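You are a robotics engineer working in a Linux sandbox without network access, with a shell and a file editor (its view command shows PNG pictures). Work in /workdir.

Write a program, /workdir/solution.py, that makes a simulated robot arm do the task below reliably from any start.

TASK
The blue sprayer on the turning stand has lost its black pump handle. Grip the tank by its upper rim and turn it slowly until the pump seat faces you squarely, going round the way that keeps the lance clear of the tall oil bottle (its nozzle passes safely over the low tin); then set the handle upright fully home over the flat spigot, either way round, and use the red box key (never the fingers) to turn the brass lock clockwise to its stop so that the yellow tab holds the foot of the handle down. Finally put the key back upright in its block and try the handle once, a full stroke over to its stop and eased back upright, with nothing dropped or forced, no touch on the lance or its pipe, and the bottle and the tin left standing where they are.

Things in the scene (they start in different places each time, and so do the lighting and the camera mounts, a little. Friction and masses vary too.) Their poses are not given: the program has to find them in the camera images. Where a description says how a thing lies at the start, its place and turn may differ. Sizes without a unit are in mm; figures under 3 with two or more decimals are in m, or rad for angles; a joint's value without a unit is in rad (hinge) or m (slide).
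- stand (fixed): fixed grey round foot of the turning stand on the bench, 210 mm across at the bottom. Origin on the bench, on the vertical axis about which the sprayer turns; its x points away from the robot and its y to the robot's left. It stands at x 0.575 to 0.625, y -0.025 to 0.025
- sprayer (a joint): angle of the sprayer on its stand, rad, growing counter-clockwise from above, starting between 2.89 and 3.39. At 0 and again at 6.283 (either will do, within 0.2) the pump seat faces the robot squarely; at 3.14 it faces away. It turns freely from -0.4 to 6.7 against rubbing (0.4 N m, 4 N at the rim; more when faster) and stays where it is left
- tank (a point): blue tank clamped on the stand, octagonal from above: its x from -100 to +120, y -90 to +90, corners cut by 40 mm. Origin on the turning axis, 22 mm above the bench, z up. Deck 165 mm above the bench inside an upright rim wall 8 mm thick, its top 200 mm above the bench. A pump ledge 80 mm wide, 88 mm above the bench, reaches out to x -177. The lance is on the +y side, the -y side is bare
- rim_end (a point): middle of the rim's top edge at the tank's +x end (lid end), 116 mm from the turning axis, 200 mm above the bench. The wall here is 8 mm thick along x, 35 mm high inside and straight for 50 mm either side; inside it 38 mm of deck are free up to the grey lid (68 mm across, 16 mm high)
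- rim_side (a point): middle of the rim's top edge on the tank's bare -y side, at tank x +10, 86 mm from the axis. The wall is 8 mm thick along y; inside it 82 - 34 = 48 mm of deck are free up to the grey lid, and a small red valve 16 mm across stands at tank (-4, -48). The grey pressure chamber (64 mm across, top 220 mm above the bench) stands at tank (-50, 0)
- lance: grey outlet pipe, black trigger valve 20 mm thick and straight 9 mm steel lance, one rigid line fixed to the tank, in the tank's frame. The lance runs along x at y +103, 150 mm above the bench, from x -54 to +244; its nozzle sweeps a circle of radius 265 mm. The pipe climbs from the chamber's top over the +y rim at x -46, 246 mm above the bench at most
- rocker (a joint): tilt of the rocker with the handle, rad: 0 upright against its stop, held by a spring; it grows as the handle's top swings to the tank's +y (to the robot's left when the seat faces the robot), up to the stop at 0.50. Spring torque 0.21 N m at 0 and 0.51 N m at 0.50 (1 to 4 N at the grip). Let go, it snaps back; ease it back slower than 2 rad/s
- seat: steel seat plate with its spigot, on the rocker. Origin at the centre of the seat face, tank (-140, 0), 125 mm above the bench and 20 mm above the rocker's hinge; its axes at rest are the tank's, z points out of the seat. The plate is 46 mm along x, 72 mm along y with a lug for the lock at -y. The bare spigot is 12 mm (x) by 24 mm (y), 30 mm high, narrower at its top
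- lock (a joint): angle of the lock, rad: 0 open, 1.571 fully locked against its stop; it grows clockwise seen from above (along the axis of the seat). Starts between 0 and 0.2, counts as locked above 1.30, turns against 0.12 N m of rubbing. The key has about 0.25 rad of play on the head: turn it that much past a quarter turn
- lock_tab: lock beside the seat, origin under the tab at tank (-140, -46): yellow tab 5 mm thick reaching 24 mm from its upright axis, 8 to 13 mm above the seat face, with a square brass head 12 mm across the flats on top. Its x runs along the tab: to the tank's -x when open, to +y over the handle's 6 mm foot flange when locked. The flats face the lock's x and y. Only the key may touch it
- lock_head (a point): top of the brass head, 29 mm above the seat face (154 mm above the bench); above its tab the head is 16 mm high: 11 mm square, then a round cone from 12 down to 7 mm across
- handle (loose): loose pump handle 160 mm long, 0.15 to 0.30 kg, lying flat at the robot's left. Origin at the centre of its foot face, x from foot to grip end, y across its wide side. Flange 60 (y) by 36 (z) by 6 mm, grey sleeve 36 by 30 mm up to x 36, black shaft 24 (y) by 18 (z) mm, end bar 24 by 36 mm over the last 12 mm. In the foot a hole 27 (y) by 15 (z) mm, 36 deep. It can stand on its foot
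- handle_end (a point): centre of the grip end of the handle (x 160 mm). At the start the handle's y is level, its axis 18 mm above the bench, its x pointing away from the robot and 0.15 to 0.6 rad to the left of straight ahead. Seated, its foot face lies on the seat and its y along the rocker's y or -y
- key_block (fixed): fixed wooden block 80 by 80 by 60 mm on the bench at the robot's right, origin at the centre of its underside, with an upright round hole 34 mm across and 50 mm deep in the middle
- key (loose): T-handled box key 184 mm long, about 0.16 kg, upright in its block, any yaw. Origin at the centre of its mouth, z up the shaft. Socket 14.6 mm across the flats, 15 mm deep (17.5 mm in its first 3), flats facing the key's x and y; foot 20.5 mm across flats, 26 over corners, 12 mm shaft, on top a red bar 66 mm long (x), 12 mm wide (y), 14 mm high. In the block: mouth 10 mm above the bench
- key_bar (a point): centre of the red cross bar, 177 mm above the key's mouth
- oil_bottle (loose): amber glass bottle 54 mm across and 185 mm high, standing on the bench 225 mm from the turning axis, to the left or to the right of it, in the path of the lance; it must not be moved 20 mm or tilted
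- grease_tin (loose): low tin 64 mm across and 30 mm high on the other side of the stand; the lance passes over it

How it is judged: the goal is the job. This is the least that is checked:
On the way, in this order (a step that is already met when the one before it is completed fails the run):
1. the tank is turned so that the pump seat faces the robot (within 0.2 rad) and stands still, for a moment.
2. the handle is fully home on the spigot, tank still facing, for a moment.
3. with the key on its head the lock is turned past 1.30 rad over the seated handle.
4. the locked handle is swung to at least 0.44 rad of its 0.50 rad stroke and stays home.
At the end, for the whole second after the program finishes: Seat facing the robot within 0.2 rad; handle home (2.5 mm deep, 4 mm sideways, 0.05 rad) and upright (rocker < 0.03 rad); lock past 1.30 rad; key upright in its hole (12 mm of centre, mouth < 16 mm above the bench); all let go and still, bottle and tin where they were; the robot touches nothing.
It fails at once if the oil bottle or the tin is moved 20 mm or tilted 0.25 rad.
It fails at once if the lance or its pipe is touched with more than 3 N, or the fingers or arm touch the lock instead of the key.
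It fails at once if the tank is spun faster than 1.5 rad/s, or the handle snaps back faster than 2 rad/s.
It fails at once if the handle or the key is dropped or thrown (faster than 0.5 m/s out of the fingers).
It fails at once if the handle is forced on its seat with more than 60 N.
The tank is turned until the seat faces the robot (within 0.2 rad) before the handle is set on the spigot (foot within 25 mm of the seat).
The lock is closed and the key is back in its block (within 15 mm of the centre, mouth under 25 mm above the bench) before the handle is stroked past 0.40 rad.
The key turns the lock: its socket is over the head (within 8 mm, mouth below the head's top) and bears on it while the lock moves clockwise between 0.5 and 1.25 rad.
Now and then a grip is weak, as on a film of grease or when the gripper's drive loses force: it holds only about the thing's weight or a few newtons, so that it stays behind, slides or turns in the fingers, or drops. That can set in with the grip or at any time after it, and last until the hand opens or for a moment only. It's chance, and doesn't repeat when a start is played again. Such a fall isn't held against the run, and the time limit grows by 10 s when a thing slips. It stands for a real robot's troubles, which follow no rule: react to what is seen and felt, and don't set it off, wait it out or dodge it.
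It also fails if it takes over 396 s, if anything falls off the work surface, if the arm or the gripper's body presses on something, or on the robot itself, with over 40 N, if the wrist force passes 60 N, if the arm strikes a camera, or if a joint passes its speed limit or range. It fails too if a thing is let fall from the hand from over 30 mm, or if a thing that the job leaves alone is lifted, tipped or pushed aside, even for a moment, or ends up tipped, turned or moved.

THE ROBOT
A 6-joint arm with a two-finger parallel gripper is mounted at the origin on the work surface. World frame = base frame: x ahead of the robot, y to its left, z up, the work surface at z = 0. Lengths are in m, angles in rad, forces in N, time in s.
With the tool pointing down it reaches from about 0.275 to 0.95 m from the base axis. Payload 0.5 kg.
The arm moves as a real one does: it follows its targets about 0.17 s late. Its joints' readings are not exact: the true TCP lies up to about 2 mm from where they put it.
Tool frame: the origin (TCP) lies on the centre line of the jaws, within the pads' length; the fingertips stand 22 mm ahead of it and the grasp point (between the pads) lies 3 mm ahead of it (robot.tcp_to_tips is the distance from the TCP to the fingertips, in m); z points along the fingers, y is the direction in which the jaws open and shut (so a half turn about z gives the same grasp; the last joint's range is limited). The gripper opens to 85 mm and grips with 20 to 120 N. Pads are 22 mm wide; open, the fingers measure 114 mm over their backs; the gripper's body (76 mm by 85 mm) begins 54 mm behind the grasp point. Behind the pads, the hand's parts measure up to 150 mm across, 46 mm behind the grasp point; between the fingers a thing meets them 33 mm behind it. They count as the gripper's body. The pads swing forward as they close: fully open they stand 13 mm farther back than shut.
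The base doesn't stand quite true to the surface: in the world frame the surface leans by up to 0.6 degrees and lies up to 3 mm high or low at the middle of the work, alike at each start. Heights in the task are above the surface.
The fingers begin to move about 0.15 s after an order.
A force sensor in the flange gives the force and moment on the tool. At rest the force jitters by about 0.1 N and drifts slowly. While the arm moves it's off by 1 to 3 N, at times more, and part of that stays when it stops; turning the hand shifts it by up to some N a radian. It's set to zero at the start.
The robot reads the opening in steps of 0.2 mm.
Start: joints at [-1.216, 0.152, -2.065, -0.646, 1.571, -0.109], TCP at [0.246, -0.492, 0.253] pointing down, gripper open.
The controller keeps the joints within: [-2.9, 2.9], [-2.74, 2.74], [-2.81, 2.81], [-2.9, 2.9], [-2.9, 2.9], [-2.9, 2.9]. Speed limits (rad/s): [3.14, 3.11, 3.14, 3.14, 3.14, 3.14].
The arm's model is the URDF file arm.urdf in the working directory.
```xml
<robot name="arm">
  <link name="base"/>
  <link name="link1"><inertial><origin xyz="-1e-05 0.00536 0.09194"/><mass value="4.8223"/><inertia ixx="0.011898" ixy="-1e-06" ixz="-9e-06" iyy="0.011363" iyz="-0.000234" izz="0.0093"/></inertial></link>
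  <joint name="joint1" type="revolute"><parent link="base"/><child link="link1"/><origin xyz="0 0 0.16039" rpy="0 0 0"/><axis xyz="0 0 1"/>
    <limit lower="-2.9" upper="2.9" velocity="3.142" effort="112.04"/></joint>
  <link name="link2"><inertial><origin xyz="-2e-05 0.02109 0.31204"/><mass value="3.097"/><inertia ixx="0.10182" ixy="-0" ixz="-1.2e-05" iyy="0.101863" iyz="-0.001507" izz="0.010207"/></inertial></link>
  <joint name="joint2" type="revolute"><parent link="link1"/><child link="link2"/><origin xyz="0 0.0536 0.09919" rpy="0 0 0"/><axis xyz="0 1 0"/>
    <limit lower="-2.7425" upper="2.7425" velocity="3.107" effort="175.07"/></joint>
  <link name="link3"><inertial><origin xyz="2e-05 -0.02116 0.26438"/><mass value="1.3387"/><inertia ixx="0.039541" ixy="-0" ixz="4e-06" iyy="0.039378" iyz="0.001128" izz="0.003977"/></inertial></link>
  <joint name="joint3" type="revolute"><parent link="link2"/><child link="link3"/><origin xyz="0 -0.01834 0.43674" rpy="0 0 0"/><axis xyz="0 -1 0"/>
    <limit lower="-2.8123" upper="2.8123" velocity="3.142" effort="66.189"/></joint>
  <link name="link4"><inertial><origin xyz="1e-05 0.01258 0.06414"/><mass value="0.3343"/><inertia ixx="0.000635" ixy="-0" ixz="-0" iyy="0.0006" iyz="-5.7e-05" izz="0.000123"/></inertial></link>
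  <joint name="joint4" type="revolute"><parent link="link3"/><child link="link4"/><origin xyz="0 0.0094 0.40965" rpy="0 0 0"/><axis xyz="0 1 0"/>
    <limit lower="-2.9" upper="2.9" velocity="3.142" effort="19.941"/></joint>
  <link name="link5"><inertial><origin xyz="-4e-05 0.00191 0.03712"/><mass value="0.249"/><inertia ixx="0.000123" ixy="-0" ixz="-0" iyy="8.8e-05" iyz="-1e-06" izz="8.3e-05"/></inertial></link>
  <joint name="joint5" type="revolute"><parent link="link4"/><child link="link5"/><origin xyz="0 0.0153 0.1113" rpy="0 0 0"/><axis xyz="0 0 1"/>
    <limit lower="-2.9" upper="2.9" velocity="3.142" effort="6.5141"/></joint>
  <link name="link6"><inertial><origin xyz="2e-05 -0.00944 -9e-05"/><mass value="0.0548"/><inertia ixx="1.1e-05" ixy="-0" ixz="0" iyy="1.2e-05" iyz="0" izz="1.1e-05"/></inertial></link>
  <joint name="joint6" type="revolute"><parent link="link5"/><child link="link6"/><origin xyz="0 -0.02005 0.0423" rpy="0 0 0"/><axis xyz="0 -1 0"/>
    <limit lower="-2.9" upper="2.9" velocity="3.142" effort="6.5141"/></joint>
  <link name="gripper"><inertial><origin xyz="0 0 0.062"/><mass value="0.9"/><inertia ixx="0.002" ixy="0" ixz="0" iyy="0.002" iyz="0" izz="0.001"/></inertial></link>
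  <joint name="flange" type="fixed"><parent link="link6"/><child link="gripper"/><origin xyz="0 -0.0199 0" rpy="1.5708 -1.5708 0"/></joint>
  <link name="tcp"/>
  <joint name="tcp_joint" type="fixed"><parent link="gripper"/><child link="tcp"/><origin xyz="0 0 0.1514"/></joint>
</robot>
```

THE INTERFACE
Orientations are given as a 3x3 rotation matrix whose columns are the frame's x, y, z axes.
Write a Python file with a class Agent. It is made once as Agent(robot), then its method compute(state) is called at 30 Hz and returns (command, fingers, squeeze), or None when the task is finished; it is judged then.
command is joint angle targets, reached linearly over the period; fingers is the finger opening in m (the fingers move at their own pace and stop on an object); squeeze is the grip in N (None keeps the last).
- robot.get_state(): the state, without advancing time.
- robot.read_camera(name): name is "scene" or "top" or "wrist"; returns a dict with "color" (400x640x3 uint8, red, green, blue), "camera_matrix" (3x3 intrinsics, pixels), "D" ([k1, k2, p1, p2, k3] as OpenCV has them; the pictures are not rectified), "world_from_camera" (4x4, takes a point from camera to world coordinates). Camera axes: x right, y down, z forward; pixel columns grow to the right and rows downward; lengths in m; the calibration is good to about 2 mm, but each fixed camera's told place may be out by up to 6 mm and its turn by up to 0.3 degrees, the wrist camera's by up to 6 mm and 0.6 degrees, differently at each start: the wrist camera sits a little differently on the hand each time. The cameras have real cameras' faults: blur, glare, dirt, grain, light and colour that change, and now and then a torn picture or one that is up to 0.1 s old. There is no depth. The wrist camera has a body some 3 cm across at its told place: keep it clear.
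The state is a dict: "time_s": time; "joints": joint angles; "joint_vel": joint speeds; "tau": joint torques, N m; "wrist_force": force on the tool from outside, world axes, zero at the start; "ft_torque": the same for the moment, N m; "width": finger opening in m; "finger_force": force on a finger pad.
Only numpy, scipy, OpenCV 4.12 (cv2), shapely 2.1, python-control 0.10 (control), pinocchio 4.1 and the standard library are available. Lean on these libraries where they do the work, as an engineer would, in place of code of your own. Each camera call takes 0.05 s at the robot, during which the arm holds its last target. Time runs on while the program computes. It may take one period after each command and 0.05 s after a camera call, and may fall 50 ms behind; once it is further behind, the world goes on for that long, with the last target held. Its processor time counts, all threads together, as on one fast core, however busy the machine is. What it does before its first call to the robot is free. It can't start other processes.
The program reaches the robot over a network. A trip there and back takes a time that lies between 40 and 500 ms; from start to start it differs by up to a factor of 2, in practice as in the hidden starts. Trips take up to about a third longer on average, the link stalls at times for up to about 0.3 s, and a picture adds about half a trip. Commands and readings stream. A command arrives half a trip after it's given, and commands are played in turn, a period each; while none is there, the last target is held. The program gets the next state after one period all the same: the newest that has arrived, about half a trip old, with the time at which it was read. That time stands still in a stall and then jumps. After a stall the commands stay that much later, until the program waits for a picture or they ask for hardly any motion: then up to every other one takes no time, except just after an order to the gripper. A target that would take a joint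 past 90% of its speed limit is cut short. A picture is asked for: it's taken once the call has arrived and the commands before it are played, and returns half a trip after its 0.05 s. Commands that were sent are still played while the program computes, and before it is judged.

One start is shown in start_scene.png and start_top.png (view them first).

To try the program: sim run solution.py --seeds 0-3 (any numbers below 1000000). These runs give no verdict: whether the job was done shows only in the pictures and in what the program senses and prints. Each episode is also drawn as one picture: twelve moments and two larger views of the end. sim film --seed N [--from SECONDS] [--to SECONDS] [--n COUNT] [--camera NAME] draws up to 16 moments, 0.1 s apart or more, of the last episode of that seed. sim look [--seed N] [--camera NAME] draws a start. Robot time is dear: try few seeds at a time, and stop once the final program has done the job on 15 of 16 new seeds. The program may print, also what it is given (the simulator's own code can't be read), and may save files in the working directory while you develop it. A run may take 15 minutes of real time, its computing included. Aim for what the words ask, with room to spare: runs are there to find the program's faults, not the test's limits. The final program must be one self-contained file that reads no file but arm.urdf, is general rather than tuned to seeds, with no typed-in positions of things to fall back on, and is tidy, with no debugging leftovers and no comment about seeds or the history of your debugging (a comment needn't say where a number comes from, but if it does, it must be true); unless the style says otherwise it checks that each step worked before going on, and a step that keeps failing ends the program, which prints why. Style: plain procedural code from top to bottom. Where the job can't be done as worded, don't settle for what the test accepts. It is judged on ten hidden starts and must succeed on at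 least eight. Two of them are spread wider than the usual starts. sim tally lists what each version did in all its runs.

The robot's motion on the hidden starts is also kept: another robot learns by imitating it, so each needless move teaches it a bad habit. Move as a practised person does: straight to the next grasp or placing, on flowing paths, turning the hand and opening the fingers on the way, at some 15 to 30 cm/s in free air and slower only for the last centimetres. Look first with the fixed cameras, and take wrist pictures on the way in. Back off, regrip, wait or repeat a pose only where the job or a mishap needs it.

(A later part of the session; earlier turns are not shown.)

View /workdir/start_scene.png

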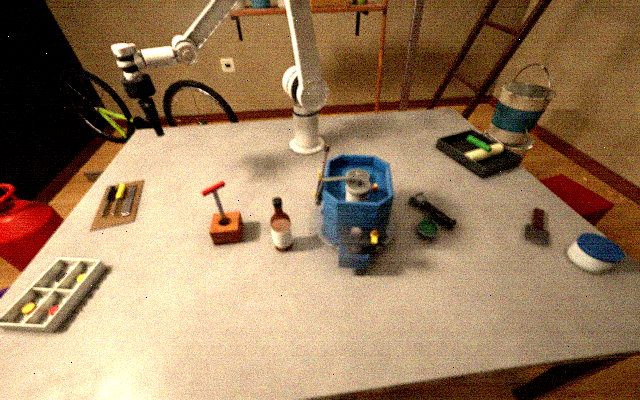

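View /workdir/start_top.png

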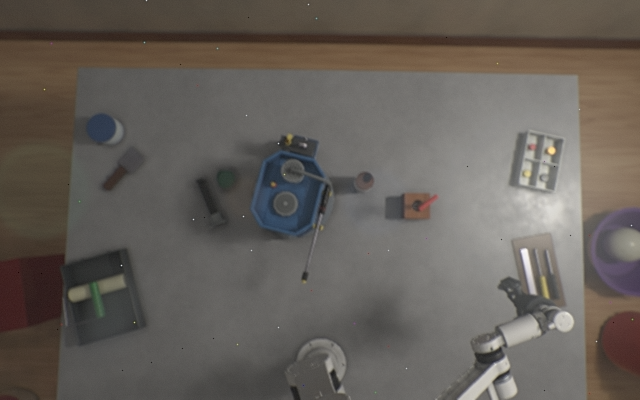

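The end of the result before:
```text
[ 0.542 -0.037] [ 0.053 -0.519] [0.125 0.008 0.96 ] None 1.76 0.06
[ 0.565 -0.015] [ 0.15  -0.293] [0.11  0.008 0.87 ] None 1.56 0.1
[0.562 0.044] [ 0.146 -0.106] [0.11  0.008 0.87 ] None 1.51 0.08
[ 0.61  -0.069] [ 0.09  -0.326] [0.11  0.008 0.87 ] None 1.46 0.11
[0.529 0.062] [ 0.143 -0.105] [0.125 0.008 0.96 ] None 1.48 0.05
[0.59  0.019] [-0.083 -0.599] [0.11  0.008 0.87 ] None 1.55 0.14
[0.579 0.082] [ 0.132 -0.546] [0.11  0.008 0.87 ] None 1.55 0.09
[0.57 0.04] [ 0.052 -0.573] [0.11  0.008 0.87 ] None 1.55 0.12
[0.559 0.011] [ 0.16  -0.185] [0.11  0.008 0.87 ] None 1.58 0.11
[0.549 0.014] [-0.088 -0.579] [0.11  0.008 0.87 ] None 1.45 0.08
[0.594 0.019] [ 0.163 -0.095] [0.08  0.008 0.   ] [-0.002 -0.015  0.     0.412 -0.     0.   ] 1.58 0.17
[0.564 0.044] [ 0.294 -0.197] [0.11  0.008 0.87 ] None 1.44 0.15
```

```bash
cd /workdir; time sim run dev/run.py --seeds 0,1,2,4 2>&1 || true
```

```text
seed 0: ran (89.68 s, 1.34 s of it while the program computed)
  peaks (forces smoothed over 0.04 s; joint_speed as a share of its limit): {'wrist_N': 50.96, 'joint_speed': 0.46}
  printed:
    LOG /workdir/data/r_1799216687_8246.pkl
    turned [  561.8   -14.6    -0.7 -2899.3     0.      0. ] 0.007
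    turned [561.3 -14.7   0.8 -24.4   0.    0. ] 0.008
    located handle [328.6 365.5  16.8 582.7  -0.    0. ]
    plan [0.11  0.    0.008 0.    0.87  0.   ] None
    pick handle 0.023
    grasp handle [-7.2 -0.   2.5  3.9 -0.5 -0.1] 0.873
    tank [562.1 -13.    3.6 -18.9   0.    0. ]
    grasp handle [-5.5  0.5 -0.1 -2.7 15.5  2.3] 0.842
    lower handle False [ 0.1  0.5 -6.9] [ 1.893 -0.357 -0.1    0.061  0.165 -0.043]
    located key [ 547.6 -420.4    9.   336.3   -1.3    0.5]
    block [ 550.6 -419.1    1.9    2.1   -0.     0. ]
    pick key 0.012
    grasp key [  1.6   0.7  -2.7  -3.4 -19.6  -2.5] 0.933
    tank [562.2 -12.9   3.7 -19.9   0.    0. ]
    lock 0.157 [1.213 0.407]
    grasp key [-0.171 -0.097 -0.413  0.552 -3.056 -1.683] 0.971
    lower key False [ 0.435 -0.192 -1.592] [ 1.07   0.893  1.296  0.038 -0.109 -0.012]
    grasp key [-0.424  0.037  0.081 -0.088  0.183  0.302] 0.961
    tank [562.6 -13.4   3.3 -19.9   0.    0. ]
    lock -0.058 [0.779 0.257]
    grasp key [ 0.065 -0.02  -0.003  0.384 -0.763 -1.182] 0.948
    lower key False [ 0.032 -0.047 -1.362] [-3.712 -3.408  0.423 -0.103  0.109  0.043]
    grasp key [-0.085  0.011  0.004 -0.06   0.704  0.073] 0.958
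    tank [562.6 -13.1   2.8 -25.7   0.    0. ]
    lock 1.589 [0.713 0.36 ]
    grasp key [-0.468 -0.119 -0.135  0.863 -1.568  0.09 ] 0.913
    grasp key [-0.5  0.   1.6  0.4  8.   1.4] 0.835
    lower key False [-1.485  0.492 -1.86 ] [ 0.377  0.132  0.895  0.064  0.015 -0.006]
    tank [562.1 -12.6   3.9 -23.3   0.    0. ]
    seated [  1.    0.6  -2.5 -13.7  -5.7  15.2]
    stroke True 0.58 -0.552 0.024
    tank [562.  -12.6   3.6 -28.5   0.    0. ]
    seated [ 1.3  1.7 -2.9 -4.4 -6.2 13.1]
    Done: handle fitted, locked and tried.
seed 1: ran (59.83 s, 1.21 s of it while the program computed)
  peaks (forces smoothed over 0.04 s; joint_speed as a share of its limit): {'wrist_N': 53.09, 'joint_speed': 0.54}
  printed:
    LOG /workdir/data/r_1799216687_8251.pkl
    turned [ 548.1  -45.4    1.3 2822.8   -0.     0. ] 0.008
    turned [549.2 -44.9  -0.9  46.   -0.    0. ] 0.008
    located handle [484.4 245.9  19.2 116.4  -0.    0. ]
    plan [0.11  0.    0.008 0.    0.87  0.   ] None
    pick handle 0.023
    grasp handle [ -2.8   0.2  -1.4   3.2 -18.5   2.6] 0.843
    tank [548.9 -43.5   3.7  44.1  -0.    0. ]
    grasp handle [-1.8  0.5  0.1  0.9 15.1  1.9] 0.811
    lower handle True [ 3.8  0.1 19.7] [-9.5  3.1 25.3  0.8 -0.8  0.3]
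    grasp handle [ 1.   0.2  0.7 -4.8  3.2 -1.3] 0.848
    lower handle False [-0.672  0.198 -0.478] [  6.5  -1.9 -21.5  -0.6   0.8  -0.2]
    located key [ 427.6 -506.4    8.8 1378.9   -0.2   -6.2]
    block [ 428.7 -504.9    0.9    3.7   -0.     0. ]
    pick key 0.012
    grasp key [  0.5  -0.8  -5.5   1.7 -14.3   0.6] 0.905
    tank [548.7 -44.3   4.   41.7  -0.    0. ]
    lock 0.093 [1.003 0.122]
    Stopped: a move would take a joint to the end of its range.
seed 2: ran (53.99 s, 0.96 s of it while the program computed)
  peaks (forces smoothed over 0.04 s; joint_speed as a share of its limit): {'wrist_N': 18.63, 'joint_speed': 0.45}
  printed:
    LOG /workdir/data/r_1799216687_8247.pkl
    turned [586.4  18.5  -0.3  42.9  -0.    0. ] 0.007
    located handle [373.5 347.5  18.  567.9  -0.    0. ]
    plan [0.11  0.    0.008 0.    0.87  0.   ] None
    pick handle 0.023
    grasp handle [-4.3  0.3  0.7  3.1 -6.4 -3.1] 0.926
    tank [587.5  18.5  -1.1  39.1  -0.    0. ]
    grasp handle [-1.009  0.365  0.055 -0.933  2.861  0.812] 0.902
    lower handle True [-1.9  0.8 15.6] [-0.529 -0.262 -0.562  0.127  0.157  0.054]
    grasp handle [ 0.   0.2  0.8 -2.3  7.8  0.3] 0.927
    lower handle False [-0.102  0.063 -0.284] [ 1.569  2.621 -2.286  0.624 -0.052  0.328]
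    located key [ 539.4 -418.7    9.3 2593.9    2.5   -7.4]
    block [ 541.5 -419.8    2.6    4.2   -0.     0. ]
    pick key 0.012
    grasp key [ 1.1 -0.1  1.1 -1.1 12.   1.4] 0.856
    tank [586.6  21.1   1.3  45.5  -0.    0. ]
    lock 0.176 [0.277 0.107]
    Stopped: a move would take a joint to the end of its range.
seed 4: ran (64.93 s, 1.21 s of it while the program computed)
  peaks (forces smoothed over 0.04 s; joint_speed as a share of its limit): {'wrist_N': 52.11, 'joint_speed': 0.44}
  printed:
    LOG /workdir/data/r_1799216687_8249.pkl
    turned [ 617.8  -66.7   -5.1 2930.6   -0.     0. ] 0.008
    turned [  617.6   -66.5    -5.4 -3046.4     0.      0. ] 0.008
    turned [615.9 -69.1  -3.  -24.7   0.    0. ] 0.008
    located handle [368.6 332.1  17.4 765.4  -0.    0. ]
    plan [ 0.11  -0.     0.008  0.     0.87   0.   ] None
    pick handle 0.023
    grasp handle [-9.4  0.2  1.5  1.6 -2.   2. ] 0.812
    tank [618.7 -68.   -2.1 -28.2   0.    0. ]
    grasp handle [-0.3  0.7  0.3 -1.9 11.4 -2. ] 0.797
    lower handle True [ 7.7 -0.7 27.1] [-5.7  0.9 22.8  0.2 -1.1  0.1]
    grasp handle [-1.8  0.6  0.3 -3.3 11.2  0.4] 0.874
    lower handle True [ 2.9  0.5 21.3] [-10.9   2.9  23.8   0.5   0.1   0.2]
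    grasp handle [ 1.7 -0.4  2.8  2.1  9.  -0.9] 0.847
    lower handle True [-1.6 -0.2 27.5] [-1.7  0.5  8.4  0.2 -0.7  0.1]
    grasp handle [-1.3 -0.3  1.5  3.  19.8  1.8] 0.875
    lower handle True [ 2.  -0.6 21.4] [-13.6   3.6  23.9   0.8   0.6   0.4]
    grasp handle [ 1.4  0.2  1.4 -2.7  5.9 -1.2] 0.899
    lower handle True [ 2.2 -0.  26.7] [-9.3  2.2 23.3  0.5 -0.6  0.1]
    grasp handle [-1.1  0.5 -1.5 -2.7  8.5 -0.2] 0.852
    lower handle True [10.3 -0.7 29.4] [-6.6  3.6 23.6  0.5 -1.1  0.4]
    grasp handle [-0.1 -0.2  3.5  2.1 22.   1.9] 0.825
    lower handle True [-0.1 -0.5 29.9] [-2.5  1.  18.6  0.1 -2.   0. ]
    Stopped: the handle does not go home.
seed 0 drawn, picture: /workdir/pics/film_18_0.png
seed 1 drawn, picture: /workdir/pics/film_18_1.png
seed 2 drawn, picture: /workdir/pics/film_18_2.png
seed 4 drawn, picture: /workdir/pics/film_18_4.png
4 run

real	2m16.496s
user	0m0.043s
sys	0m0.013s
```

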